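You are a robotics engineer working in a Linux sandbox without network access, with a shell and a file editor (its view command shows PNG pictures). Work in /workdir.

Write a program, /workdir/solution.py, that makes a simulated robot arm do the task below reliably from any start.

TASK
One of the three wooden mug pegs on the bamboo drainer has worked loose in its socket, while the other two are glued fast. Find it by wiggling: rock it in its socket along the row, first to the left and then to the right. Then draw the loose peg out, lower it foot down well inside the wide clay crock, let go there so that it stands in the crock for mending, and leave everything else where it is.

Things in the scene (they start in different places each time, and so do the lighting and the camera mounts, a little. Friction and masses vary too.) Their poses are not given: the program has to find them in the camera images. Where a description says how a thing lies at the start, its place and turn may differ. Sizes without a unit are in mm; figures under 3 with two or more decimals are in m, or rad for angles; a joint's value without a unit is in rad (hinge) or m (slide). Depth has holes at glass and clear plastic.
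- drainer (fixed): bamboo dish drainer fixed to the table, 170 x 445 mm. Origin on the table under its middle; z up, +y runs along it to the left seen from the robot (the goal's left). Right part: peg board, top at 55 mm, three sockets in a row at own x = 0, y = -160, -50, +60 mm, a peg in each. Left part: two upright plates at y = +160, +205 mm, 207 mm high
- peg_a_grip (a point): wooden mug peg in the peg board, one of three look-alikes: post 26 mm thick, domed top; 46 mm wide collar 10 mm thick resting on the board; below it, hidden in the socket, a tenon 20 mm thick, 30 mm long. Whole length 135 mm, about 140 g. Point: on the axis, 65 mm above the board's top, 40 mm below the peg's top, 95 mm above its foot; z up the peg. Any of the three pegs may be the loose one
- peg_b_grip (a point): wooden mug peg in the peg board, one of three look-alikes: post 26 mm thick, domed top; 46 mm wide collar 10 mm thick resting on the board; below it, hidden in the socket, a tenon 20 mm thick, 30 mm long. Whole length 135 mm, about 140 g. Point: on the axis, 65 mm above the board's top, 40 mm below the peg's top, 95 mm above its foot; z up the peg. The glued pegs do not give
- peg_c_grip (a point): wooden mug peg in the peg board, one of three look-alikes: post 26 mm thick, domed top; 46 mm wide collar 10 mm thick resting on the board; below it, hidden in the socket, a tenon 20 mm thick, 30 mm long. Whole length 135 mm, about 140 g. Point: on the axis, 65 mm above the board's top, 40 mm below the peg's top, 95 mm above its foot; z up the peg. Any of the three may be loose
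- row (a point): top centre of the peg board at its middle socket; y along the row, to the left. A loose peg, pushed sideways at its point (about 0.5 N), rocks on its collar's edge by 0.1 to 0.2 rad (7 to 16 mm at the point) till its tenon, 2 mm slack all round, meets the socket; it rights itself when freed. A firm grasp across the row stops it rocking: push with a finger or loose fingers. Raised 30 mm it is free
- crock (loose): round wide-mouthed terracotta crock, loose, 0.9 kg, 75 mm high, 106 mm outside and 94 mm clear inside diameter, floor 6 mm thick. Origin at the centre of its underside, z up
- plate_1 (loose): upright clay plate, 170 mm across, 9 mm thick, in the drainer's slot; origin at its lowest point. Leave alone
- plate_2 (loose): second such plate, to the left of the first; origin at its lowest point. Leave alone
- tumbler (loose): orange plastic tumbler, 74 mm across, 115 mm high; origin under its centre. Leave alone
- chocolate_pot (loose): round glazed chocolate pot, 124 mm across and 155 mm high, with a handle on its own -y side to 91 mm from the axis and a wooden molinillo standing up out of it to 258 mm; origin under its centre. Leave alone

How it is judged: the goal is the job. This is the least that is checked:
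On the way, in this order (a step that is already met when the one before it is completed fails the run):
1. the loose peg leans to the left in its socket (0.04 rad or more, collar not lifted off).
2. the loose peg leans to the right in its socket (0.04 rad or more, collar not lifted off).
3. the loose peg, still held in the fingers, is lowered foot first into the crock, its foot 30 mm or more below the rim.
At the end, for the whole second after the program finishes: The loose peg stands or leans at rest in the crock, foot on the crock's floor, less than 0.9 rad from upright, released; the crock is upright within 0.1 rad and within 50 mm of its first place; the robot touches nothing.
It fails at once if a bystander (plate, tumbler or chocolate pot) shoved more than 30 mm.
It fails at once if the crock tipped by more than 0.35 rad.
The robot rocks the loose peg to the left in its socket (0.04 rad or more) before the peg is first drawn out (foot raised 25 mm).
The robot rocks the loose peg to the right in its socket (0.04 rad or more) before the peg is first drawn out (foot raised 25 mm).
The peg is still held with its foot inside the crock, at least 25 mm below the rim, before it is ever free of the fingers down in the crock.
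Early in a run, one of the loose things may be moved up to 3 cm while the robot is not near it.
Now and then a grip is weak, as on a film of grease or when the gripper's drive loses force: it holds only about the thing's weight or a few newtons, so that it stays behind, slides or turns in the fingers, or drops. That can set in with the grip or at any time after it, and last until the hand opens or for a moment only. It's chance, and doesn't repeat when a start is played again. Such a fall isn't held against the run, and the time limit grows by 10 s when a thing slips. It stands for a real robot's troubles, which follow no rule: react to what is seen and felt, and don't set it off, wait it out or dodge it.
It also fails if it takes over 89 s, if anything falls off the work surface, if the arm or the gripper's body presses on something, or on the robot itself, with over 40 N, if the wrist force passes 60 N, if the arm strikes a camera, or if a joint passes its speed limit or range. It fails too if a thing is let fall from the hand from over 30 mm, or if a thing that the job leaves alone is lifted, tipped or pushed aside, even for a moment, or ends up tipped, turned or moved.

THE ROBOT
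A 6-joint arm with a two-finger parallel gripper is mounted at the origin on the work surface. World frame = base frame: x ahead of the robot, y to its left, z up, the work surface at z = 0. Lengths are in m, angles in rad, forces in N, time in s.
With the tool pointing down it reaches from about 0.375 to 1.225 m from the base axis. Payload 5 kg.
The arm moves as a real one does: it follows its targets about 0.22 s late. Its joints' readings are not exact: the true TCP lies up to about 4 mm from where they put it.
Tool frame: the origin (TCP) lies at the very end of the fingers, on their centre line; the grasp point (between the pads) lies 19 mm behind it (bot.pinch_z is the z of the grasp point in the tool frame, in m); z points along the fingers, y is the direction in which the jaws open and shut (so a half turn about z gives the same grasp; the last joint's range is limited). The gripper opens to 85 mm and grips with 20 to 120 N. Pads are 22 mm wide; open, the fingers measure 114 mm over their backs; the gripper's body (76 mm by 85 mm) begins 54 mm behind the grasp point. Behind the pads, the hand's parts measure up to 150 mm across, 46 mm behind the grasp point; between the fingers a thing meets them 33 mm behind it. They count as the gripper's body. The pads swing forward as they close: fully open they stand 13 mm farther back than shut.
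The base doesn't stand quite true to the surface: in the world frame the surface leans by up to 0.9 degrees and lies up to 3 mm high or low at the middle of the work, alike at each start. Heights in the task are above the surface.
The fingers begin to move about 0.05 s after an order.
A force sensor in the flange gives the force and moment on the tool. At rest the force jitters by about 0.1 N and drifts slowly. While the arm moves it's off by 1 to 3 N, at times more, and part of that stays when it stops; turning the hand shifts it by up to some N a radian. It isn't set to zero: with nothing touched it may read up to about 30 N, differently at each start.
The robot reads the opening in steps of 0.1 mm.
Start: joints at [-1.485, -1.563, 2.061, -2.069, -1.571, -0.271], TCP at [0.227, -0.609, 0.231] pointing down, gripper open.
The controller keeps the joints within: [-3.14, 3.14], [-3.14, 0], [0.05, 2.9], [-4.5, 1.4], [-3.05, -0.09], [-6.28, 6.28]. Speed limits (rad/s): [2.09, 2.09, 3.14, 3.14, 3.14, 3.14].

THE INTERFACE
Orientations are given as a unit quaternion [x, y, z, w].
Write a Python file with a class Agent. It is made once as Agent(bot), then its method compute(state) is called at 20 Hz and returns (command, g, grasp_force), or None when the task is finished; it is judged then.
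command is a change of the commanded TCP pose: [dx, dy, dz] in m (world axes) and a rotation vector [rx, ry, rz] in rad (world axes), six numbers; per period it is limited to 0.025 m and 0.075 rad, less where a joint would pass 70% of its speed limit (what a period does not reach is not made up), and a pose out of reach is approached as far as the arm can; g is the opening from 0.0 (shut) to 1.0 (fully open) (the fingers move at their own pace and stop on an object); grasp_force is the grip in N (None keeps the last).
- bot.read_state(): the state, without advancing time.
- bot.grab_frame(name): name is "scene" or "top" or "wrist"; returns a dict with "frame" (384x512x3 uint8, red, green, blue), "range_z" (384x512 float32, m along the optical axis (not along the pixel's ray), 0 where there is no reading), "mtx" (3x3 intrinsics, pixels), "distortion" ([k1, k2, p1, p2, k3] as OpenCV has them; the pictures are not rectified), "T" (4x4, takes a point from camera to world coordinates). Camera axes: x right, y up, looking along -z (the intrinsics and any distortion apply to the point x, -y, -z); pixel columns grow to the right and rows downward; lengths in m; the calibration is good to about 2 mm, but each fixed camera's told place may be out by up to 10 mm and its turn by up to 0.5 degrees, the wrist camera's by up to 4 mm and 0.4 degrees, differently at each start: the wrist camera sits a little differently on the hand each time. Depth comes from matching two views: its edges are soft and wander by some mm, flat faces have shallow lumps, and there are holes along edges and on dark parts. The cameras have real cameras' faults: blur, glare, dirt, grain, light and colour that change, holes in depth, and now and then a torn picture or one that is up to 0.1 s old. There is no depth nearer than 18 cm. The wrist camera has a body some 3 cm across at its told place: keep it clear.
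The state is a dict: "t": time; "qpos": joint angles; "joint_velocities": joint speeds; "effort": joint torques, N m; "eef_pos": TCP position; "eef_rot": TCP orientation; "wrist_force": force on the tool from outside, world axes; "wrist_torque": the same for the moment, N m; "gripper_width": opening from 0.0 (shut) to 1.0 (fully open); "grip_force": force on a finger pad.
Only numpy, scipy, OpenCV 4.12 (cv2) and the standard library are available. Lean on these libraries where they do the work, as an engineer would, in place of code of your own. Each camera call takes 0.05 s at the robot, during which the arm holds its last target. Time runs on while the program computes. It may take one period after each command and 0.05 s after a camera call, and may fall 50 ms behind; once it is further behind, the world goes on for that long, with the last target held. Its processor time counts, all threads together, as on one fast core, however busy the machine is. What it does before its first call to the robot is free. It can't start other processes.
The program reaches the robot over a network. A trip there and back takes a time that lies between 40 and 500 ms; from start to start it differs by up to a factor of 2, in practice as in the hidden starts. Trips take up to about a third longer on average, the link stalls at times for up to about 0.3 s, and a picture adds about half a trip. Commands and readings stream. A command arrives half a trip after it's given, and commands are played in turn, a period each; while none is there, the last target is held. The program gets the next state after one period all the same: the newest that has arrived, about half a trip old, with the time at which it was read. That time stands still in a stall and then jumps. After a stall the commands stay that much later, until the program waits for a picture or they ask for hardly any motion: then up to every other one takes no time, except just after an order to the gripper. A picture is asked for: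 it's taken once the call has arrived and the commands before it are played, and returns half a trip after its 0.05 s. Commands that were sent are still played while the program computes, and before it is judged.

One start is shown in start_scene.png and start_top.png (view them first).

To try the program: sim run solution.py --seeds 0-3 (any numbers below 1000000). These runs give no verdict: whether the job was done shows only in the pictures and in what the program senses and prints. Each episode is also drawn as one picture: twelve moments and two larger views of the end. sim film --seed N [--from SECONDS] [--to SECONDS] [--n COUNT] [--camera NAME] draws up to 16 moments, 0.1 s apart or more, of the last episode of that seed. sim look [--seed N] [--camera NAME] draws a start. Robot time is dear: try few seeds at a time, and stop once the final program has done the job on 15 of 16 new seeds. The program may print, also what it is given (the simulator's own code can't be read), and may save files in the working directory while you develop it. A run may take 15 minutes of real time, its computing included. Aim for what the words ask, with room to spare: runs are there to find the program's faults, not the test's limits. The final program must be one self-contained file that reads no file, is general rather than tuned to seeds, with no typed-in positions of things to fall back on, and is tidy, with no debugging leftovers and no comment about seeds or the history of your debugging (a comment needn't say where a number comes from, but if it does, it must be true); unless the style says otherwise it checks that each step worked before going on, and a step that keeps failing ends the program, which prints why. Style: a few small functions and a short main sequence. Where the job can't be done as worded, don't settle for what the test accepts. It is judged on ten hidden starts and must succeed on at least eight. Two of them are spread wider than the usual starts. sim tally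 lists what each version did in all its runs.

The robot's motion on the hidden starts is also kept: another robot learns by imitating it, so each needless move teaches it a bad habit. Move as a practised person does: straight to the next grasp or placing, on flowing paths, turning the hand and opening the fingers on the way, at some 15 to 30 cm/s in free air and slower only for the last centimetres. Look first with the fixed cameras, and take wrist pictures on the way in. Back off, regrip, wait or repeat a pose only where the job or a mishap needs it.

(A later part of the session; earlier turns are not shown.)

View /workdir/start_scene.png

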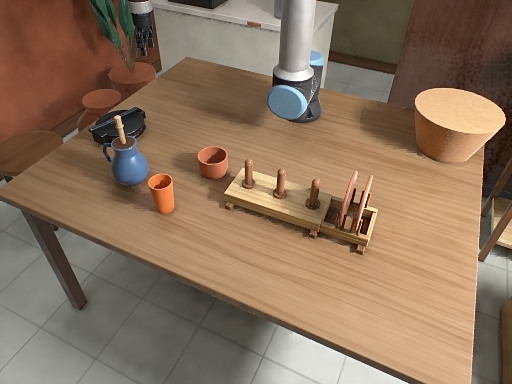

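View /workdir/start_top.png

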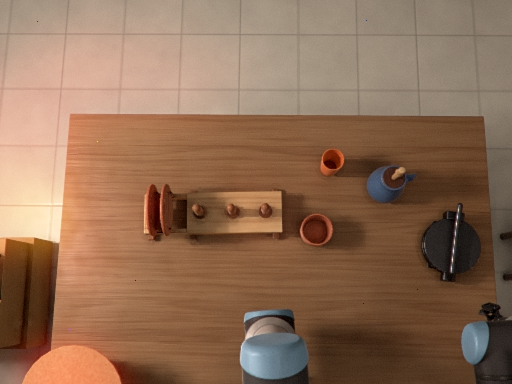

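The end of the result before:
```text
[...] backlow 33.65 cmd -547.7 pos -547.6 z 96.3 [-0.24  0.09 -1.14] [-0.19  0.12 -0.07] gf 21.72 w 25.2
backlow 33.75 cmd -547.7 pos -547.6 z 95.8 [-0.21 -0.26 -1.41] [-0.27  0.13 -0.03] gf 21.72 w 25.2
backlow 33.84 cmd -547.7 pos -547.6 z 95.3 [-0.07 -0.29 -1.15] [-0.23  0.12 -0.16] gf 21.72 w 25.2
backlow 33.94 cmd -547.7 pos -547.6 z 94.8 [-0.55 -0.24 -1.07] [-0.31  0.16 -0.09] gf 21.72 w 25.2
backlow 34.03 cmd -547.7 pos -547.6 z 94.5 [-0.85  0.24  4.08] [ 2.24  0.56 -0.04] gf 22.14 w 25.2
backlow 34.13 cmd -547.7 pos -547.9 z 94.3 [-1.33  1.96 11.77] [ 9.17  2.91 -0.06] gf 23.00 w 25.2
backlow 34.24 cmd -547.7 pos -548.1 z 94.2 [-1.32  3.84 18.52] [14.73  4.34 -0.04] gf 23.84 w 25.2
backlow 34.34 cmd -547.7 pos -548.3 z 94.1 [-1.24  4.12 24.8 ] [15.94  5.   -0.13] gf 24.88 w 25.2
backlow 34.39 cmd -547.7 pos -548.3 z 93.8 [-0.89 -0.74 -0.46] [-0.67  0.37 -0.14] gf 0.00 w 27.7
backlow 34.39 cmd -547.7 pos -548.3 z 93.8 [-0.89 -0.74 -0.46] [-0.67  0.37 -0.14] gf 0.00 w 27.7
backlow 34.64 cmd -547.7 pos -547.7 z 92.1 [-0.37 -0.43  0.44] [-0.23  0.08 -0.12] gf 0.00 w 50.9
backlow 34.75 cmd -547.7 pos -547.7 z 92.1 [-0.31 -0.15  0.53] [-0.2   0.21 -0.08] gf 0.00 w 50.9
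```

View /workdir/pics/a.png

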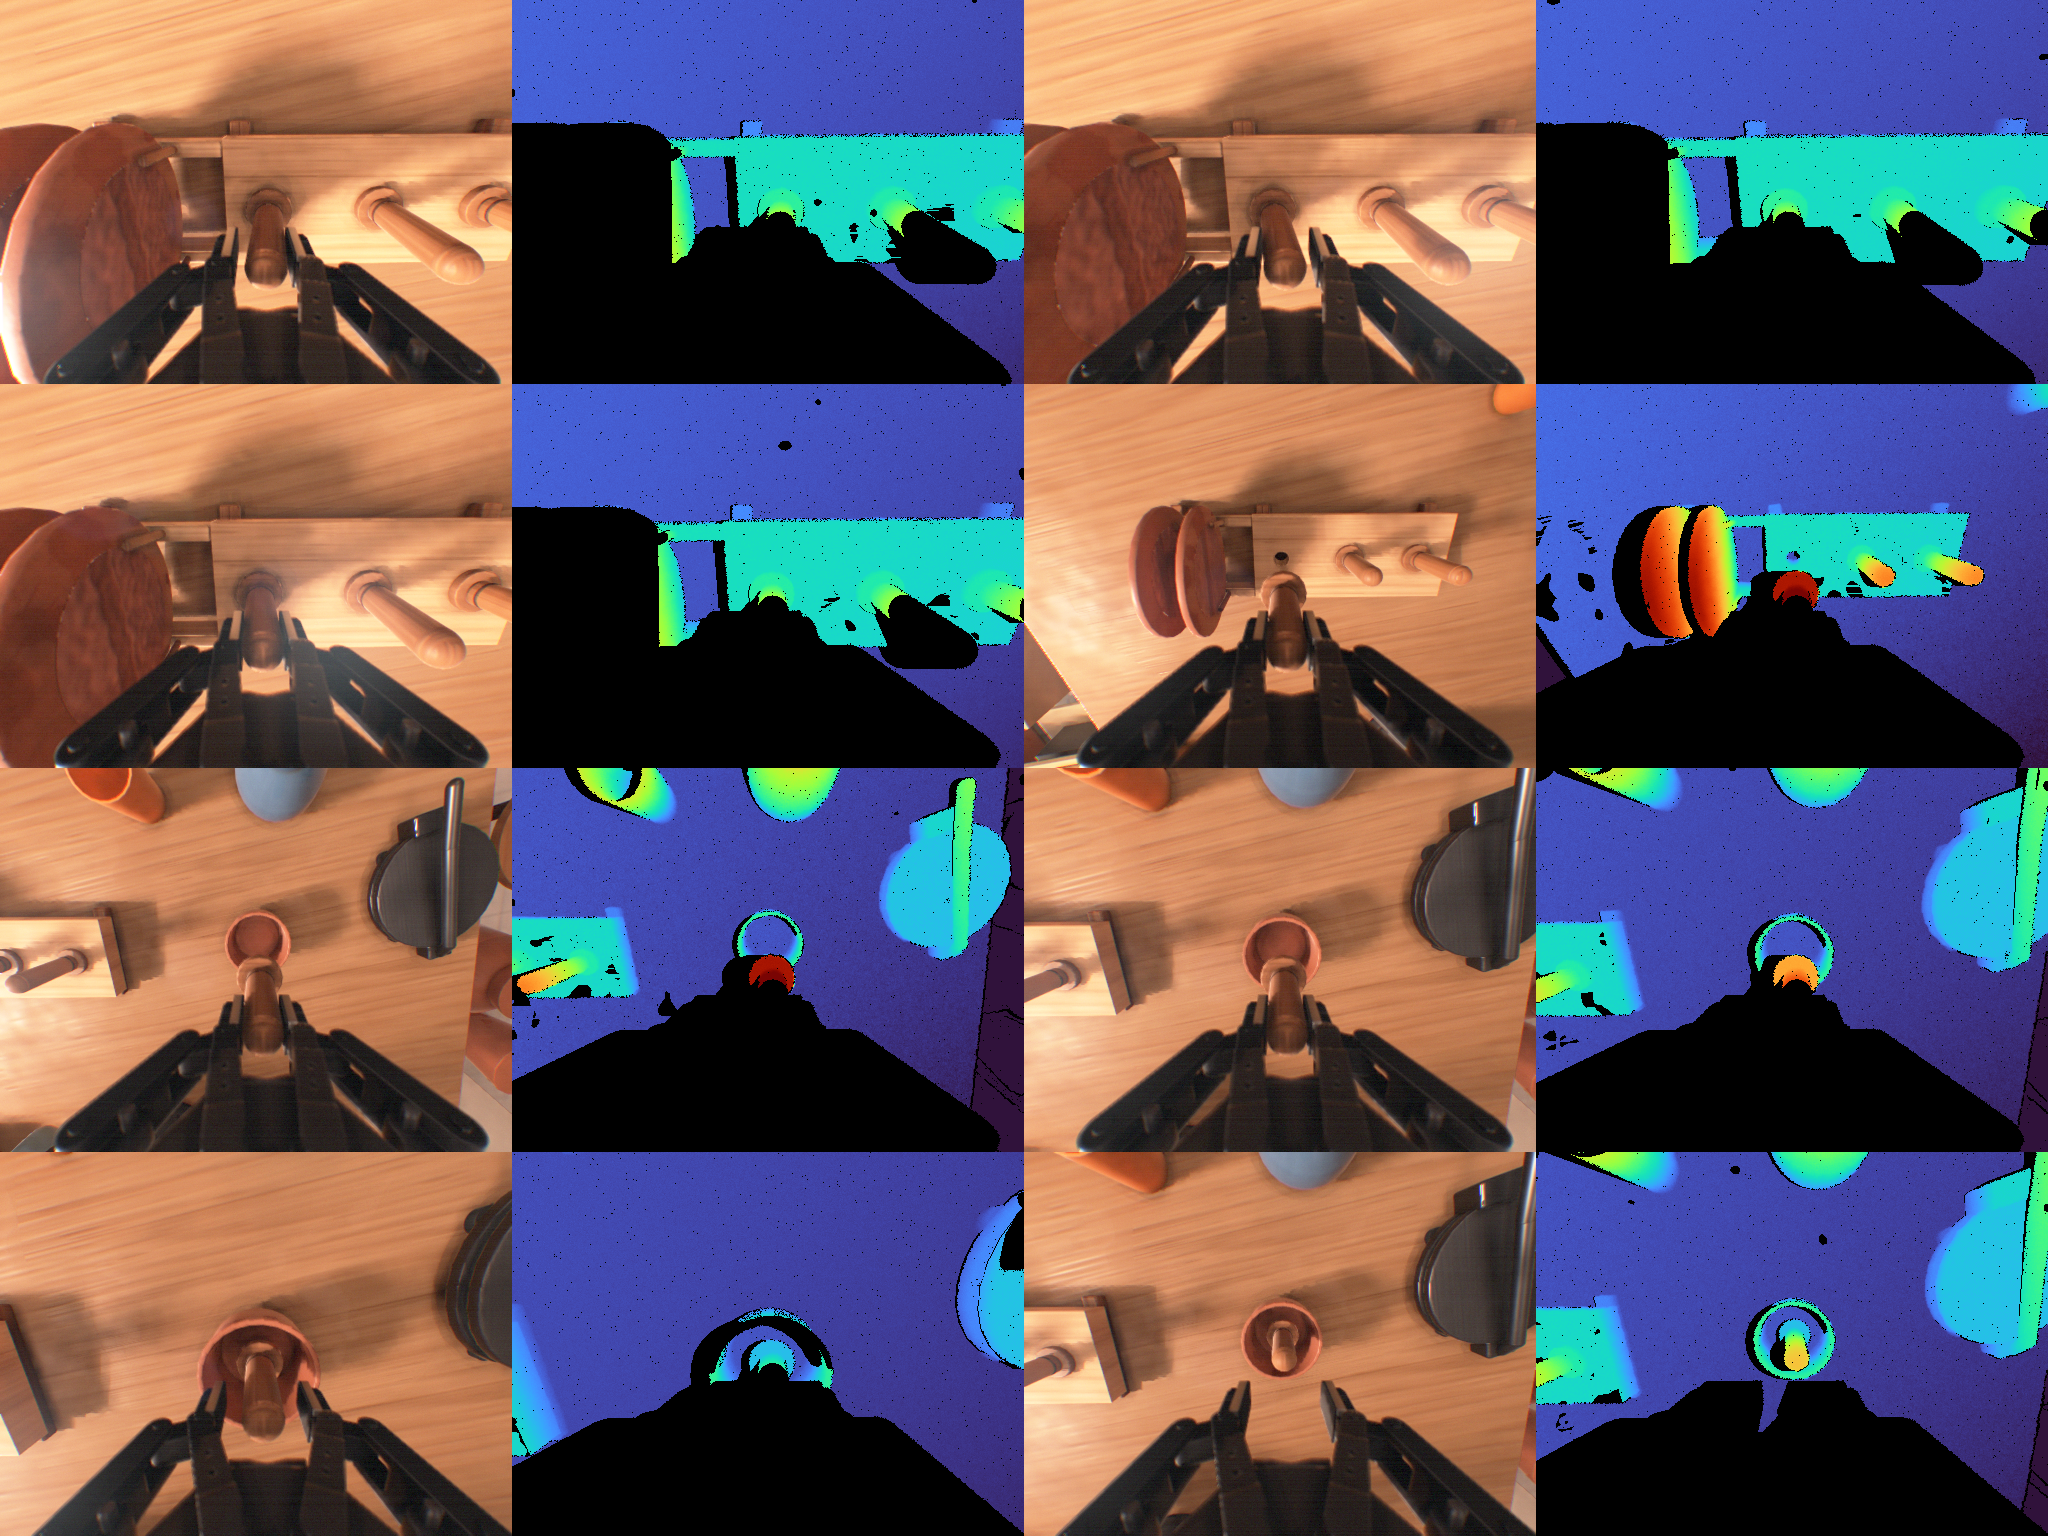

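```bash
cd /workdir; cat > solution.py <<'E'
"""Find the drainer's loose peg by wiggling, draw it out and stand it in the crock.

The top camera gives the layout, the wrist camera refines it on the way in.
A peg is tried by closing one finger against it, so the gripper's drive limits
the force on a glued one. Lengths are in m; a "height" is above the work surface.
"""
import itertools
from collections import namedtuple

import cv2
import numpy as np
from scipy.optimize import least_squares
from scipy.signal.windows import tukey
from scipy.spatial.transform import Rotation

# The things.
BOARD_TOP, PITCH = 0.055, 0.110
PEG_LENGTH, TENON_LENGTH, COLLAR_TOP = 0.135, 0.030, 0.040
POST_RADIUS, TENON_RADIUS, COLLAR_RADIUS = 0.013, 0.010, 0.023
RIM_HEIGHT, RIM_RADIUS, CROCK_FLOOR = 0.075, 0.050, 0.006

# The hand. Its boxes are (centre, half size) in the tool frame.
STROKE, GRIP = 0.085, 20.0
HELD_WIDTH = 0.0252     # opening read with the post between the pads
LOOSE_WIDTH = 0.032     # opening that leaves the post room to lean
FREE_WIDTH = 0.048      # opening for coming down on a peg or leaving it
HAND = np.array([[[0, 0.031, -0.022], [0.011, 0.007, 0.022]],       # fingers
                 [[0, -0.031, -0.022], [0.011, 0.007, 0.022]],
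                 [[0, 0, -0.085], [0.020, 0.072, 0.035]],           # linkage
                 [[0, 0, -0.130], [0.040, 0.045, 0.057]],           # body
                 [[0.070, 0, -0.143], [0.030, 0.020, 0.020]],       # camera
                 [[0, 0, -0.270], [0.065, 0.065, 0.090]]])          # wrist
WRIST_BACK, MIN_REACH = 0.29, 0.375

# The motion.
DT, RAMP, BLEND = 0.05, 0.45, 0.35                      # s
FAST, CAREFUL, WIGGLE, CREEP = 0.28, 0.16, 0.05, 0.004  # m/s
PROBE_RATE = 0.014                                      # m/s of opening
TURN_RATE = 0.9                                         # rad/s
LOOK_HEIGHT, HOP_HEIGHT, CARRY_MARGIN = 0.22, 0.187, 0.028
ROCK, MIN_ROCK = 0.0085, 0.005      # push on the post: aimed at, and least accepted
SWING = ROCK + (LOOSE_WIDTH - HELD_WIDTH) / 2
TOUCH, STIFF = 0.05, 3.0            # pad force, N: any contact, and a peg that holds

CELL = 0.004
UP = np.array([0.0, 0.0, 1.0])

Peg = namedtuple("Peg", "foot axis")
Leg = namedtuple("Leg", "point speed rot opening", defaults=(FAST, None, None))


class Failed(Exception):
    """A step could not be done; the message says why."""


# ---------------------------------------------------------------- seeing

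def unit(v):
    return v / np.linalg.norm(v)


def tilt(axis):
    return np.arccos(np.clip(axis[2], -1, 1))


def near(points, xy, radius):
    return np.linalg.norm(points[:, :2] - xy[:2], axis=1) < radius


def box_distance(offset, half):
    """Signed distance to a box, in any number of dimensions."""
    d = np.abs(offset) - half
    return np.linalg.norm(np.maximum(d, 0), axis=-1) + np.minimum(d.max(axis=-1), 0)


class View:
    """One depth picture: what stands on the surface, as rows of (x, y, height)."""

    def __init__(self, shot, shift=0.0):
        v, u = np.nonzero(shot["range_z"] > 0)
        if len(v) < 1000:
            v = u = np.zeros(1, int)
        z, pose = shot["range_z"][v, u], np.asarray(shot["T"])
        rays = cv2.undistortPoints(np.c_[u, v].astype(np.float32)[:, None],
                                   np.asarray(shot["mtx"]), np.asarray(shot["distortion"]))[:, 0]
        p = np.c_[rays[:, 0] * z, -rays[:, 1] * z, -z] @ pose[:3, :3].T + pose[:3, 3] + shift
        p = p[(p[:, 0] > 0.15) & near(p, np.zeros(2), 1.25) & (np.abs(p[:, 2] - 0.12) < 0.17)]
        terms, self.plane = np.c_[p[::15, :2], np.ones(len(p[::15]))], np.zeros(3)
        for tolerance in (0.03, 0.015, 0.008, 0.006):
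            flat = np.abs(p[::15, 2] - terms @ self.plane) < tolerance
            self.plane = np.linalg.lstsq(terms[flat], p[::15, 2][flat], rcond=None)[0]
        p[:, 2] -= p[:, :2] @ self.plane[:2] + self.plane[2]
        self.points = p[p[:, 2] > 0.010]

    def surface(self, xy):
        """World z of the work surface at a place."""
        return xy[:2] @ self.plane[:2] + self.plane[2]


def cells(points):
    """Indices into a ground grid that covers the arm's reach."""
    return tuple(np.clip((points[:, :2] + [0, 1.3]) / CELL, 0, [324, 649]).astype(int).T)


def height_map(points):
    grid = np.zeros((325, 650), np.float32)
    np.maximum.at(grid, cells(points), points[:, 2].astype(np.float32))
    return grid


def clusters(points, least):
    """Groups of points that hang together when seen from above."""
    filled = cv2.dilate((height_map(points) > 0).astype(np.uint8), np.ones((3, 3), np.uint8))
    labels = cv2.connectedComponents(filled)[1][cells(points)]
    return [points[labels == i] for i in np.flatnonzero(np.bincount(labels) >= least)]


def find_row(points):
    """Places of the three pegs, from right to left, or None."""
    posts = [np.median(c[:, :2], axis=0) for c in clusters(points[points[:, 2] > 0.115], 5)
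             if np.ptp(c[:, :2], axis=0).max() < 0.055 and 0.13 < c[:, 2].max() < 0.185]
    for three in itertools.combinations(sorted(posts, key=lambda p: p[1]), 3):
        row = np.mean(three, axis=0) + np.outer([-PITCH, 0, PITCH], unit(three[2] - three[0]))
        if np.abs(row - three).max() < 0.012:
            return row
    return None


def find_ring(points):
    """Centre of the best crock-sized ring with nothing in or around it, and its score."""
    grid = cv2.dilate(height_map(points), np.ones((2, 2), np.uint8))
    radius = np.hypot(*np.mgrid[-20:21, -20:21]) * CELL

    def share(mask, inner, outer):
        band = ((radius >= inner) & (radius < outer)).astype(np.float32)
        return cv2.filter2D(mask.astype(np.float32), -1, band / band.sum())

    raised = grid > 0.025
    score = (share(raised & (grid < RIM_HEIGHT + 0.015), 0.045, 0.055)
             - share(raised, 0, 0.033) - share(raised, 0.066, 0.078))
    return np.array(np.unravel_index(score.argmax(), score.shape)) * CELL - [0, 1.3], score.max()


def fit_crock(points, guess):
    """Centre of the crock's rim in a close view, or None if too little of it shows."""
    rim = points[near(points, guess, 0.11) & (np.abs(points[:, 2] - RIM_HEIGHT + 0.002) < 0.009)]
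    if len(rim) < 40:
        return None

    def misfit(centre):
        return np.linalg.norm(rim[:, :2] - centre, axis=1) - RIM_RADIUS

    centre = least_squares(misfit, find_ring(rim)[0], loss="cauchy", f_scale=0.003).x
    spokes = rim[np.abs(misfit(centre)) < 0.005, :2] - centre
    sectors = np.unique(np.arctan2(spokes[:, 1], spokes[:, 0]) // (np.pi / 12))
    return centre if len(sectors) >= 12 else None


def peg_distance(points, peg):
    """Signed distance of points from a peg's surface."""
    along = (points - peg.foot) @ peg.axis
    out = np.linalg.norm(points - peg.foot - np.outer(along, peg.axis), axis=1)

    def cylinder(low, high, radius):
        return box_distance(np.c_[along - (low + high) / 2, out], [(high - low) / 2, radius])

    post = np.hypot(along - np.clip(along, COLLAR_TOP, PEG_LENGTH - POST_RADIUS), out) - POST_RADIUS
    return np.min([post, cylinder(0, TENON_LENGTH, TENON_RADIUS),
                   cylinder(TENON_LENGTH, COLLAR_TOP, COLLAR_RADIUS)], axis=0)


def fit_peg(points, guess, may_turn=False):
    """Fit the peg's shape to points. Returns it and the share of points that lie on it."""
    points = points[::len(points) // 300 + 1]

    def moved(x):
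        axis = unit(guess.axis + 10 * x[3:]) if may_turn else guess.axis
        return Peg(guess.foot + x[:3] + (guess.axis - axis) * PEG_LENGTH / 2, axis)

    fit = least_squares(lambda x: np.r_[peg_distance(points, moved(x)), 0.05 * x],
                        np.zeros(6 if may_turn else 3), loss="soft_l1", f_scale=0.0015,
                        x_scale=0.01, max_nfev=25)
    peg = moved(fit.x)
    return peg, np.mean(np.abs(peg_distance(points, peg)) < 0.003)


def fit_row(points, row):
    """Places of the three pegs in a close view, or None. The right one anchors the row."""
    places = []
    for xy in row:
        post = points[near(points, xy, 0.04) & (points[:, 2] > BOARD_TOP + 0.02)]
        if len(post) < 40:
            break
        foot = np.r_[np.median(post[:, :2], axis=0), BOARD_TOP - TENON_LENGTH]
        peg, share = fit_peg(post, Peg(foot, UP))
        if share < 0.6:
            break
        places.append(peg.foot[:2])
    if len(places) < 2:
        return None
    return places[0] + np.outer([0, PITCH, 2 * PITCH], unit(places[-1] - places[0]))


def find_stray_peg(points, things, crock):
    """The peg, in any pose, among the points that the known things do not explain."""
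    known = cv2.dilate(height_map(things), np.ones((5, 5), np.uint8))[cells(points)]
    wall = (near(points, crock, RIM_RADIUS + 0.012) & ~near(points, crock, RIM_RADIUS - 0.016)
            & (points[:, 2] < RIM_HEIGHT + 0.008))
    best, most = None, 0
    for group in clusters(points[(points[:, 2] > known + 0.012) & ~wall], 80):
        middle = group.mean(axis=0)
        main = np.linalg.svd(group - middle, full_matrices=False)[2][0]
        if not 0.06 < np.ptp(group @ main) < 0.19:
            continue
        for axis in (main, -main, UP):
            top = np.percentile((group - middle) @ axis, 99)
            peg, share = fit_peg(group, Peg(middle + (top - PEG_LENGTH) * axis, axis), True)
            if share > 0.7 and peg.axis[2] > -0.6 and share * len(group) > most:
                best, most = peg, share * len(group)
    return best


# ---------------------------------------------------------------- planning

def hand_rotation(pointing, camera_side):
    """Tool orientation from the fingers' direction and the side the camera is on."""
    jaws = unit(np.cross(pointing, camera_side))
    return Rotation.from_matrix(np.c_[np.cross(jaws, pointing), jaws, pointing])


def grasp_point(peg, rot):
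    """TCP that puts the pads on the upper post, with the dome short of the palm."""
    return peg.foot + (PEG_LENGTH - 0.039) * peg.axis + rot.apply([0, 0, 0.003])


def grasp_rotations(peg, now):
    """Along the peg if it stands or leans; slanting toward its foot if it lies."""
    if tilt(peg.axis) < 0.85:
        along = hand_rotation(-peg.axis, now.apply([1, 0, 0]))
        return [along * Rotation.from_euler("z", a) for a in np.arange(8) * np.pi / 4]
    to_top = unit(peg.axis * [1, 1, 0])
    return [hand_rotation(-np.cos(a) * UP - np.sin(a) * to_top, UP) for a in (0.85, 0.7, 0.55)]


def clearance(things, point, rot):
    """Least gap between the hand and the things; negative if the pose is out of reach."""
    if np.linalg.norm((point - rot.apply([0, 0, WRIST_BACK]))[:2]) < MIN_REACH:
        return -1.0
    local = rot.inv().apply(things[near(things, point, 0.4)] - point)
    return min(box_distance(local - centre, half).min(initial=1.0) for centre, half in HAND)


def choose_pose(poses, things, now, enough):
    """Of the (point, rotation) poses with enough room, the one that needs the least turn."""
    gaps = [min(clearance(things, *pose), enough) for pose in poses]
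    best = max(range(len(poses)), key=lambda i: (gaps[i], -(poses[i][1] * now.inv()).magnitude()))
    if gaps[best] <= 0:
        raise Failed("the hand has no room for the pose it needs")
    return poses[best]


def tallest(things, start, end, radius):
    """Height of the tallest thing within a radius of a straight way."""
    way = np.any([near(things, p, radius) for p in np.linspace(start, end, 25)], axis=0)
    return things[way, 2].max(initial=RIM_HEIGHT)


# ---------------------------------------------------------------- moving

class Arm:
    """Keeps the commanded pose. Its motions are generators of one command per period."""

    def __init__(self, state):
        self.trail = [state]
        self.point, self.rot = np.array(state["eef_pos"]), Rotation.from_quat(state["eef_rot"])
        self.opening = self.width

    @property
    def state(self):
        return self.trail[-1]

    @property
    def width(self):
        return self.state["gripper_width"] * STROKE

    @property
    def fresh(self):
        """False while the link stalls and the readings stand still."""
        return self.state["t"] > self.trail[-2]["t"]

    def step(self, shift=(0, 0, 0), turn=(0, 0, 0)):
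        self.point, self.rot = self.point + shift, Rotation.from_rotvec(turn) * self.rot
        return np.r_[shift, turn], float(np.clip(self.opening / STROKE, 0, 1)), GRIP

    def move(self, *legs, blend=BLEND, stop=lambda: False):
        """Run through the legs, each starting as the last fades. False if stopped early."""
        plan, end = np.zeros((600, 7)), 0
        point, rot, opening = self.point, self.rot, self.opening
        for leg in legs:
            to_rot = rot if leg.rot is None else leg.rot
            to_opening = opening if leg.opening is None else leg.opening
            shift, turn = leg.point - point, (to_rot * rot.inv()).as_rotvec()
            time = RAMP + max(np.linalg.norm(shift) / leg.speed, np.linalg.norm(turn) / TURN_RATE)
            pace = tukey(round(time / DT) + 1, 2 * RAMP / time)[1:-1]
            start = max(end - round(blend / DT) + 1, 0)
            plan[start:start + len(pace)] += np.outer(pace / pace.sum(),
                                                      np.r_[shift, turn, to_opening - opening])
            point, rot, opening, end = leg.point, to_rot, to_opening, start + len(pace)
        for change in plan[:end]:
            if stop():
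                return False
            self.opening += change[6]
            yield self.step(change[:3], change[3:6])
        return True

    def wait(self, done, limit):
        """Hold still until done() or for at most limit seconds; returns done()."""
        for _ in range(round(limit / DT)):
            if done():
                break
            yield self.step()
        return done()

    def arrive(self, within):
        """Let the lagging arm catch up with its target."""
        def there():
            return np.linalg.norm(self.state["eef_pos"] - self.point) < within
        if not (yield from self.wait(there, 2.0)):
            raise Failed("the arm did not reach its target")


# ---------------------------------------------------------------- the job

class Agent:
    def __init__(self, bot):
        self.bot, self.arm, self.script = bot, None, self.job()
        self.camera_error = 0.0     # of the wrist camera along the jaws, learnt by touch
        self.view = self.things = self.crock = None

    def compute(self, state):
        self.arm = self.arm or Arm(state)
        self.arm.trail.append(state)
        try:
            return next(self.script, None)
        except Failed as reason:
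            print(f"Stopped: {reason}.")
            return None

    def job(self):
        row = self.survey()
        row = yield from self.approach(row)
        peg = yield from self.find_loose_peg(row)
        for _ in range(4):
            placed = (yield from self.grip()) and (yield from self.deliver(peg))
            peg = yield from self.look_for_peg()
            if placed and self.in_crock(peg):
                print("The loose peg stands in the crock.")
                return
            print("The peg slipped; taking it again.")
            peg = yield from self.reach_for(peg)
        raise Failed("the peg keeps slipping")

    def look(self):
        """Take a wrist picture; returns its points."""
        shift = self.arm.rot.apply([0, self.camera_error, 0])
        self.view = View(self.bot.grab_frame("wrist"), shift)
        return self.view.points

    def above(self, xy, height):
        return np.r_[xy[:2], self.view.surface(xy) + height]

    def survey(self):
        """Find the row, the crock and whatever is in the way with the fixed cameras."""
        for camera in ("top", "top", "scene", "top", "scene"):
            self.view = View(self.bot.grab_frame(camera))
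            self.things = self.view.points[self.view.points[:, 2] > 0.025]
            row, (self.crock, score) = find_row(self.things), find_ring(self.things)
            if row is not None and score > 0.4:
                self.things = self.things[~near(self.things, self.crock, RIM_RADIUS + 0.015)]
                return row
        raise Failed("the fixed cameras do not show the three pegs and the crock")

    def approach(self, row):
        """Go over the right peg, jaws along the row, and measure the row from there."""
        arm, left = self.arm, np.r_[unit(row[2] - row[0]), 0]
        hover = self.above(row[0], LOOK_HEIGHT) + SWING * left
        over = tallest(self.things, arm.point, hover, 0.09) + CARRY_MARGIN
        goal = Leg(hover, rot=hand_rotation(-UP, np.cross(left, UP)), opening=0.064)
        if over > LOOK_HEIGHT:
            yield from arm.move(Leg(self.above(arm.point, over)),
                                goal._replace(point=self.above(hover, over)), goal)
        else:
            yield from arm.move(goal)
        yield from arm.arrive(0.008)
        for _ in range(4):
            close = fit_row(self.look(), row)
            if close is not None:
                shift = (close - row).mean(axis=0)
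                self.things[:, :2] += shift
                self.crock += shift
                return close
        raise Failed("the wrist camera does not show the pegs")

    def find_loose_peg(self, row):
        """Try the pegs from right to left; ends with the fingers around the loose one."""
        arm, left = self.arm, np.r_[unit(row[2] - row[0]), 0]
        rot = hand_rotation(-UP, np.cross(left, UP))
        for name, xy in zip(("right", "middle", "left"), row):
            foot = self.above(xy, BOARD_TOP - TENON_LENGTH) - self.camera_error * left
            start = grasp_point(Peg(foot, UP), rot) + SWING * left
            legs = [Leg(self.above(start, HOP_HEIGHT), rot=rot), Leg(start, CAREFUL)]
            if name != "right":
                arm.opening = HELD_WIDTH + 2 * (SWING + 0.005)
                legs.insert(0, Leg(self.above(arm.point, HOP_HEIGHT)))
            yield from arm.move(*legs)
            yield from arm.arrive(0.012)
            gives, touch_width = yield from self.probe()
            error = (touch_width - HELD_WIDTH) / 2 - SWING
            self.camera_error += error
            print(f"The {name} peg {'gives' if gives else 'is fast'}.")
            if gives:
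                yield from self.rock(start - (SWING + error) * left, left)
                self.things = self.things[~near(self.things, xy, 0.035)
                                          | (self.things[:, 2] < BOARD_TOP + 0.005)]
                return Peg(foot - error * left, UP)
        raise Failed("none of the pegs gives")

    def probe(self):
        """Close the right finger on the peg: does it give, and at what opening was it met?"""
        arm, touch_width, clear_width = self.arm, None, self.arm.opening
        for _ in range(round(5.0 / DT)):
            force = arm.state["grip_force"]
            if touch_width is None and force > TOUCH:
                touch_width = (clear_width + arm.width) / 2
            clear_width = arm.width
            if force > STIFF:
                break
            if touch_width is not None and touch_width - arm.width > 0.004:
                return True, touch_width
            if arm.fresh:
                arm.opening = max(arm.opening - PROBE_RATE * DT, LOOSE_WIDTH)
            yield arm.step()
        if touch_width is None:
            raise Failed("the finger did not meet the peg")
        return False, touch_width

    def rock(self, centre, left):
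        """With loose fingers, lean the peg left, then right, and return to its middle."""
        arm = self.arm
        for _ in range(3):
            since = len(arm.trail)
            yield from arm.move(Leg(centre + SWING * left, WIGGLE, opening=LOOSE_WIDTH),
                                Leg(centre - SWING * left, WIGGLE), Leg(centre, WIGGLE), blend=0)
            yield from arm.arrive(0.002)
            felt = [((s["eef_pos"] - centre) @ left, (s["gripper_width"] * STROKE - HELD_WIDTH) / 2)
                    for s in arm.trail[since:] if TOUCH < s["grip_force"] < STIFF]
            pushes = [max((side * at - play for at, play in felt), default=0) for side in (1, -1)]
            if min(pushes) > MIN_ROCK:
                print("Rocked it {:.1f} mm left and {:.1f} mm right.".format(*np.multiply(pushes, 1e3)))
                return
        raise Failed("the peg does not rock both ways")

    def grip(self):
        """Close on the post; True if it is held firmly."""
        arm = self.arm
        for _ in range(2):
            arm.opening = 0.0
            if (yield from arm.wait(lambda: arm.state["grip_force"] > GRIP / 2, 1.2)):
                return not self.empty()
            arm.opening = FREE_WIDTH
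            yield from arm.wait(lambda: arm.width > LOOSE_WIDTH, 1.0)
        return False

    def empty(self):
        return self.arm.width < HELD_WIDTH / 2

    def deliver(self, peg):
        """Carry the peg over the crock and set it down; False if it is lost on the way."""
        arm = self.arm
        foot = arm.rot.inv().apply(peg.foot - arm.point)
        axis = arm.rot.inv().apply(peg.axis)
        upright = Rotation.align_vectors(UP, peg.axis)[0] * arm.rot
        turns = [Rotation.from_euler("z", a) * upright for a in np.arange(12) * np.pi / 6]
        floor = self.above(self.crock, CROCK_FLOOR)
        end, rot = choose_pose([(floor - r.apply(foot), r) for r in turns], self.things, arm.rot, 0.03)
        height = tallest(self.things, arm.point, end, 0.045) + CARRY_MARGIN - rot.apply(foot)[2]
        if (rot * arm.rot.inv()).magnitude() > 0.1:
            height = max(height, tallest(self.things, arm.point, end, 0.2) + CARRY_MARGIN)
        if not (yield from arm.move(Leg(self.above(arm.point, height)),
                                    Leg(self.above(end, height), rot=rot), stop=self.empty)):
            return False
        yield from arm.arrive(0.008)
        foot = self.sight(Peg(rot.apply(foot), rot.apply(axis)))
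        return foot is not None and (yield from self.set_down(foot))

    def sight(self, held):
        """Measure the crock, and the peg's foot from the TCP; None if the peg is gone."""
        arm = self.arm
        for _ in range(4):
            points = self.look()
            crock = fit_crock(points, self.crock)
            if crock is not None:
                break
        else:
            raise Failed("the wrist camera does not show the crock")
        self.crock = crock
        tcp = arm.point - self.view.surface(arm.point) * UP
        foot = tcp + held.foot
        own = points[near(points, foot, 0.035) & (points[:, 2] > max(foot[2] - 0.03, RIM_HEIGHT + 0.01))]
        if len(own) > 100:
            peg, share = max((fit_peg(own, Peg(foot - slid * UP, held.axis)) for slid in (0, 0.02)),
                             key=lambda fit: fit[1])
            if share > 0.7:
                return peg.foot - tcp
        return held.foot if arm.state["grip_force"] > TOUCH and not self.empty() else None

    def set_down(self, foot):
        """Lower the foot until the crock's floor is felt, then let go."""
        arm = self.arm
        end = self.above(self.crock, CROCK_FLOOR) - foot
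        unloaded = arm.state["wrist_force"][2]

        def pressing(force):
            return arm.state["wrist_force"][2] - unloaded > force

        def depth():
            return RIM_HEIGHT - CROCK_FLOOR - (arm.state["eef_pos"][2] - end[2])

        legs = [Leg(end + 0.003 * UP, CAREFUL)]
        if np.linalg.norm((end - arm.point)[:2]) > 0.008:
            legs.insert(0, Leg(np.r_[end[:2], arm.point[2]]))
        yield from arm.move(*legs, stop=lambda: self.empty() or pressing(8.0))
        while not (self.empty() or pressing(3.0)) and arm.point[2] > end[2] - 0.012:
            yield arm.step(-CREEP * DT * UP * arm.fresh)
        if self.empty():
            return depth() > 0.055
        if depth() < 0.030:
            yield from arm.move(Leg(arm.point + 0.06 * UP))
            raise Failed("the peg struck something before it was inside the crock")
        arm.opening = FREE_WIDTH
        yield arm.step(UP * max(arm.state["eef_pos"][2] - arm.point[2], 0) / 2)
        if not (yield from arm.wait(lambda: arm.width > LOOSE_WIDTH, 1.5)):
            raise Failed("the fingers do not open")
        return True

    def look_for_peg(self):
        """Draw the open hand back and find the peg once it is at rest."""
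        arm, place, last = self.arm, self.arm.point, None
        arm.opening = FREE_WIDTH
        pointing = arm.rot.apply(UP)
        if tilt(-pointing) > 0.2:
            level = Rotation.align_vectors(-UP, pointing)[0] * arm.rot
            back = arm.point - 0.06 * pointing
            yield from arm.move(Leg(back), Leg(self.above(back, 0.30)),
                                Leg(self.above(place, 0.30), rot=level))
        for height in (LOOK_HEIGHT, 0.30, 0.42):
            if self.above(place, height)[2] > arm.point[2]:
                yield from arm.move(Leg(self.above(place, height)))
            yield from arm.arrive(0.008)
            for _ in range(30):
                points = self.look()
                crock = fit_crock(points, self.crock)
                self.crock = self.crock if crock is None else crock
                peg = find_stray_peg(points, self.things, self.crock)
                if peg is None:
                    break
                if tilt(peg.axis) < 0.06 or (last and np.abs(peg.foot - last.foot).max() < 0.002
                                             and peg.axis @ last.axis > 0.999):
                    return peg
                last = peg
                yield from arm.wait(lambda: False, 0.3)
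        raise Failed("the peg is not to be seen at rest")

    def in_crock(self, peg):
        return (np.linalg.norm(peg.foot[:2] - self.crock) < RIM_RADIUS
                and peg.foot[2] < CROCK_FLOOR + 0.02 and tilt(peg.axis) < 0.9)

    def reach_for(self, peg):
        """Bring the open fingers around a peg that slipped; returns it in world coordinates."""
        arm, points = self.arm, self.view.points
        others = np.r_[self.things, points[(peg_distance(points, peg) > 0.010) & (points[:, 2] > 0.02)][::4]]
        poses = [(grasp_point(peg, r), r) for r in grasp_rotations(peg, arm.rot)]
        point, rot = choose_pose(poses, others, arm.rot, 0.006)
        point = self.above(point, point[2])
        before = point - rot.apply([0, 0, 0.07])
        legs = [Leg(before, rot=rot), Leg(point, CAREFUL / 2)]
        if (rot * arm.rot.inv()).magnitude() > 0.1 or not near(before[None], arm.point, 0.05):
            over = max(tallest(others, arm.point, before, 0.2) + CARRY_MARGIN, LOOK_HEIGHT)
            legs[:0] = [Leg(self.above(arm.point, over)), Leg(self.above(before, over), rot=rot)]
        yield from arm.move(*legs)
        yield from arm.arrive(0.002)
        return Peg(self.above(peg.foot, peg.foot[2]), peg.axis)
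E
cat > dev/t1.py <<'E'
import sys,pickle,time; sys.path.insert(0,'.')
from solution import *
np.set_printoptions(precision=4,suppress=True,linewidth=200)
for i in range(12):
    d=pickle.load(open(f'data/p_{i}.pkl','rb'))
    for cam in ['top','scene']:
      for j in (0,1):
        t=time.process_time();v=View(d[cam][j]);p=v.points[v.points[:,2]>0.025]; r=find_row(p); c=find_ring(p)
        print(cam[0],None if r is None else r[0].round(3),c[0].round(3),round(float(c[1]),2),round(time.process_time()-t,2),end=' | ')
    print()
v=View(pickle.load(open('data/p_0.pkl','rb'))['top'][0]); things=v.points[v.points[:,2]>0.025]; row=find_row(things); crock=find_ring(things)[0]
things=things[~near(things,crock,0.065)]; things=things[~near(things,row[2],0.035)|(things[:,2]<0.06)]
for n in (0,1):
  log,shots=pickle.load(open(f'data/e_{n}.pkl','rb'))
  for tag,f,st in shots[1:-1]:
    t=time.process_time();v=View(f); r=fit_row(v.points,row); c=fit_crock(v.points,crock); t1=time.process_time(); s=find_stray_peg(v.points,things,crock if c is None else c)
    print(tag,st['eef_pos'],None if r is None else r[[0,2]].ravel(),c,s and (s.foot,s.axis),round(t1-t,2),round(time.process_time()-t1,2))
    if tag=='go2':
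        left=unit(row[2]-row[0]); q=v.points; q=np.c_[(q[:,:2]-[0.5444,0.1977])@left,(q[:,:2]-[0.5444,0.1977])@[left[1],-left[0]],q[:,2]]
        print('  plate', [(h,round(np.percentile(q[(abs(q[:,2]-h)<0.005)&(q[:,0]>0.04)&(abs(q[:,1])<0.03),0],5),4)) for h in (0.14,0.16,0.18,0.2) if ((abs(q[:,2]-h)<0.005)&(q[:,0]>0.04)&(abs(q[:,1])<0.03)).sum()>3])
E
OMP_NUM_THREADS=1 python3 dev/t1.py
```

```text
t [ 0.496 -0.017] [ 0.46  -0.332] 0.97 0.08 | t [ 0.496 -0.017] [ 0.464 -0.332] 0.89 0.07 | s [ 0.49  -0.014] [ 0.444 -0.328] 0.55 0.07 | s [ 0.491 -0.013] [ 0.444 -0.328] 0.5 0.06 | 
t [ 0.6   -0.006] [ 0.476 -0.212] 0.94 0.06 | t [ 0.599 -0.005] [ 0.472 -0.216] 0.96 0.06 | s [0.601 0.002] [ 0.456 -0.204] 0.63 0.06 | s [0.6   0.003] [ 0.456 -0.204] 0.58 0.06 | 
t [0.656 0.055] [ 0.576 -0.264] 0.93 0.07 | t [0.657 0.056] [ 0.576 -0.26 ] 0.95 0.07 | s [0.68  0.044] [ 0.584 -0.276] 0.62 0.07 | s [0.68  0.043] [ 0.584 -0.276] 0.68 0.07 | 
t [ 0.599 -0.014] [ 0.508 -0.252] 0.93 0.07 | t [ 0.599 -0.013] [ 0.508 -0.252] 0.94 0.07 | s [ 0.61  -0.004] [ 0.504 -0.244] 0.68 0.07 | s [ 0.609 -0.003] [ 0.504 -0.244] 0.53 0.07 | 
t [0.478 0.03 ] [ 0.408 -0.24 ] 0.98 0.07 | t [0.476 0.03 ] [ 0.408 -0.236] 0.96 0.07 | s [0.494 0.031] [ 0.42  -0.232] 0.52 0.07 | s [0.494 0.031] [ 0.42  -0.232] 0.68 0.06 | 
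t [0.48  0.098] [ 0.536 -0.264] 0.94 0.06 | t [0.48  0.098] [ 0.536 -0.26 ] 0.98 0.06 | s [0.482 0.112] [ 0.52  -0.252] 0.5 0.06 | s [0.484 0.111] [ 0.524 -0.248] 0.39 0.07 | 
t [0.492 0.052] [ 0.576 -0.22 ] 0.98 0.07 | t [0.492 0.051] [ 0.576 -0.22 ] 0.93 0.07 | s [0.511 0.058] [ 0.58  -0.216] 0.54 0.07 | s [0.51  0.058] [ 0.58  -0.216] 0.62 0.07 | 
t [ 0.607 -0.01 ] [ 0.416 -0.324] 0.95 0.07 | t [ 0.607 -0.008] [ 0.416 -0.328] 0.96 0.07 | s None [ 0.42  -0.328] 0.54 0.06 | s [ 0.62  -0.011] [ 0.42  -0.328] 0.57 0.06 | 
t [0.607 0.13 ] [ 0.416 -0.276] 0.96 0.06 | t [0.606 0.129] [ 0.416 -0.276] 0.94 0.06 | s None [ 0.424 -0.272] 0.56 0.06 | s [0.626 0.137] [ 0.424 -0.268] 0.51 0.06 | 
t [ 0.672 -0.135] [ 0.588 -0.292] 0.95 0.08 | t [ 0.673 -0.134] [ 0.588 -0.292] 0.94 0.07 | s [ 0.668 -0.13 ] [ 0.568 -0.284] 0.59 0.07 | s [ 0.669 -0.129] [ 0.568 -0.284] 0.58 0.07 | 
t [0.635 0.027] [ 0.364 -0.24 ] 0.99 0.08 | t [0.636 0.027] [ 0.364 -0.244] 0.96 0.07 | s [0.653 0.036] [ 0.368 -0.228] 0.54 0.08 | s [0.652 0.035] [ 0.368 -0.232] 0.54 0.07 | 
t [0.463 0.078] [ 0.468 -0.408] 0.92 0.06 | t [0.463 0.078] [ 0.464 -0.408] 0.97 0.06 | s None [ 0.476 -0.408] 0.54 0.06 | s None [ 0.476 -0.408] 0.62 0.06 | 
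go0 [ 0.4945 -0.0198  0.24  ] [ 0.4947 -0.0187  0.5393  0.1967] [ 0.4608 -0.3278] (array([0.5407, 0.1985, 0.0252]), array([-0.0126, -0.0152,  0.9998])) 0.09 0.03
go0 [ 0.4959 -0.0166  0.24  ] [ 0.4946 -0.0188  0.5394  0.1966] [ 0.4609 -0.328 ] (array([0.5408, 0.1988, 0.0253]), array([-0.0123, -0.017 ,  0.9998])) 0.07 0.09
go0 [ 0.4979 -0.019   0.1954] [ 0.4944 -0.0192  0.5391  0.1962] [ 0.4609 -0.3284] (array([0.5411, 0.1982, 0.0254]), array([-0.018 , -0.0142,  0.9997])) 0.08 0.09
down0 [ 0.4982 -0.0194  0.1169] [ 0.4943 -0.0187  0.539   0.1967] None (array([ 0.575 ,  0.2172, -0.026 ]), array([-0.3091, -0.1751,  0.9348])) 0.04 0.06
push01 [ 0.5001 -0.0111  0.117 ] [ 0.4944 -0.0183  0.5394  0.197 ] None (array([ 0.5756,  0.2134, -0.0263]), array([-0.313 , -0.1368,  0.9398])) 0.05 0.06
push0-1 [ 0.4966 -0.0272  0.1168] [ 0.4942 -0.0189  0.539   0.1964] None (array([ 0.5751,  0.2169, -0.0245]), array([-0.314 , -0.1775,  0.9327])) 0.05 0.06
go1 [0.5166 0.0754 0.2373] [ 0.4951 -0.0184  0.5397  0.197 ] None (array([0.5413, 0.2001, 0.0254]), array([-0.0139, -0.0257,  0.9996])) 0.08 0.1
go1 [0.5189 0.091  0.24  ] [ 0.4956 -0.0181  0.5403  0.1973] None (array([0.5421, 0.1997, 0.0252]), array([-0.0169, -0.0184,  0.9997])) 0.08 0.09
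go1 [0.521  0.0893 0.1954] [ 0.4951 -0.0182  0.54    0.1972] None (array([0.5425, 0.1987, 0.0253]), array([-0.0243, -0.0124,  0.9996])) 0.05 0.11
down1 [0.5214 0.0891 0.118 ] [ 0.5113 -0.0012  0.5425  0.2165] None (array([ 0.5743,  0.2218, -0.0248]), array([-0.2974, -0.2093,  0.9315])) 0.05 0.06
push11 [0.5232 0.0974 0.1178] None None None 0.03 0.01
push1-1 [0.5196 0.0812 0.1179] None None (array([ 0.5733,  0.2208, -0.0237]), array([-0.2922, -0.2049,  0.9342])) 0.04 0.06
go2 [0.5412 0.1937 0.2392] [ 0.4959 -0.0175  0.5404  0.1979] None (array([0.5417, 0.1999, 0.0252]), array([-0.0124, -0.0161,  0.9998])) 0.05 0.04
  plate [(0.14, np.float64(0.0939)), (0.16, np.float64(0.0938)), (0.18, np.float64(0.0935)), (0.2, np.float64(0.0936))]
go2 [0.5419 0.1986 0.24  ] [ 0.4959 -0.0171  0.5408  0.1982] None (array([0.5425, 0.2   , 0.0253]), array([-0.0165, -0.0152,  0.9997])) 0.05 0.05
  plate [(0.14, np.float64(0.0945)), (0.16, np.float64(0.0941)), (0.18, np.float64(0.0942)), (0.2, np.float64(0.0943))]
go2 [0.544  0.1977 0.1959] [ 0.496  -0.0174  0.5406  0.198 ] None (array([0.5418, 0.1999, 0.0253]), array([-0.012 , -0.0182,  0.9998])) 0.04 0.05
  plate [(0.14, np.float64(0.0943)), (0.16, np.float64(0.0937)), (0.18, np.float64(0.0936))]
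down2 [0.5442 0.1977 0.1192] [0.5037 0.0048 0.5448 0.2209] None None 0.06 0.01
push21 [0.5486 0.2175 0.119 ] [ 0.4961 -0.0173  0.5405  0.1982] None None 0.05 0.01
push2-1 [0.5402 0.1778 0.1191] [0.5054 0.0039 0.5443 0.2204] None None 0.06 0.01
crock [ 0.4612 -0.3331  0.2   ] None [ 0.4582 -0.3318] (array([ 0.7011, -0.2459,  0.0203]), array([-0.2097,  0.3984,  0.8929])) 0.07 0.05
go0 [ 0.4958 -0.0167  0.24  ] [ 0.4947 -0.0189  0.5395  0.1966] [ 0.4608 -0.3279] (array([0.5404, 0.1984, 0.0254]), array([-0.0089, -0.0131,  0.9999])) 0.08 0.09
push01 [ 0.5003 -0.0108  0.1175] [ 0.4945 -0.0181  0.5394  0.1972] None (array([ 0.5738,  0.2152, -0.0263]), array([-0.2974, -0.1533,  0.9424])) 0.04 0.06
go1 [0.5187 0.0899 0.2398] [ 0.4953 -0.0181  0.5402  0.1973] None (array([0.5421, 0.1994, 0.0253]), array([-0.0175, -0.0167,  0.9997])) 0.08 0.09
push11 [0.5236 0.0977 0.1183] [0.5093 0.0014 0.555  0.2166] None (array([ 0.5758,  0.2203, -0.0243]), array([-0.3133, -0.1931,  0.9298])) 0.06 0.06
go2 [0.5418 0.1975 0.2398] [ 0.4962 -0.0172  0.5408  0.1983] None (array([0.5424, 0.1992, 0.0252]), array([-0.0152, -0.0057,  0.9999])) 0.05 0.04
  plate [(0.14, np.float64(0.0944)), (0.16, np.float64(0.094)), (0.18, np.float64(0.0941)), (0.2, np.float64(0.0942))]
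push21 [0.5467 0.2086 0.119 ] [0.4995 0.0067 0.5456 0.2218] None None 0.06 0.01
back_r [0.542  0.1863 0.119 ] [0.5067 0.0029 0.5441 0.2197] None None 0.06 0.01
backgrip [0.5445 0.1978 0.119 ] [0.5054 0.0036 0.5443 0.2201] None None 0.06 0.01
backlift [0.5443 0.1979 0.2586] [ 0.4961 -0.0171  0.5409  0.1983] None None 0.05 0.0
crock [ 0.4612 -0.3329  0.2599] [ 0.4921 -0.0198  0.5336  0.1963] [ 0.4576 -0.3315] None 0.07 0.1
crock [ 0.4612 -0.3331  0.2   ] None [ 0.4576 -0.3315] (array([ 0.7013, -0.2436,  0.0168]), array([-0.2067,  0.3587,  0.9103])) 0.06 0.11
crock [ 0.4612 -0.3331  0.1999] [ 0.4827 -0.0166  0.5266  0.199 ] [ 0.4447 -0.3267] None 0.07 0.0
backlow [ 0.4612 -0.3332  0.092 ] None None (array([ 0.3849, -0.0134, -0.0338]), array([ 0.4209, -0.3676,  0.8293])) 0.06 0.06
end [ 0.4612 -0.3332  0.1917] None [ 0.4582 -0.3319] (array([ 0.4582, -0.3328,  0.0062]), array([-0.0114, -0.0087,  0.9999])) 0.06 0.08
```

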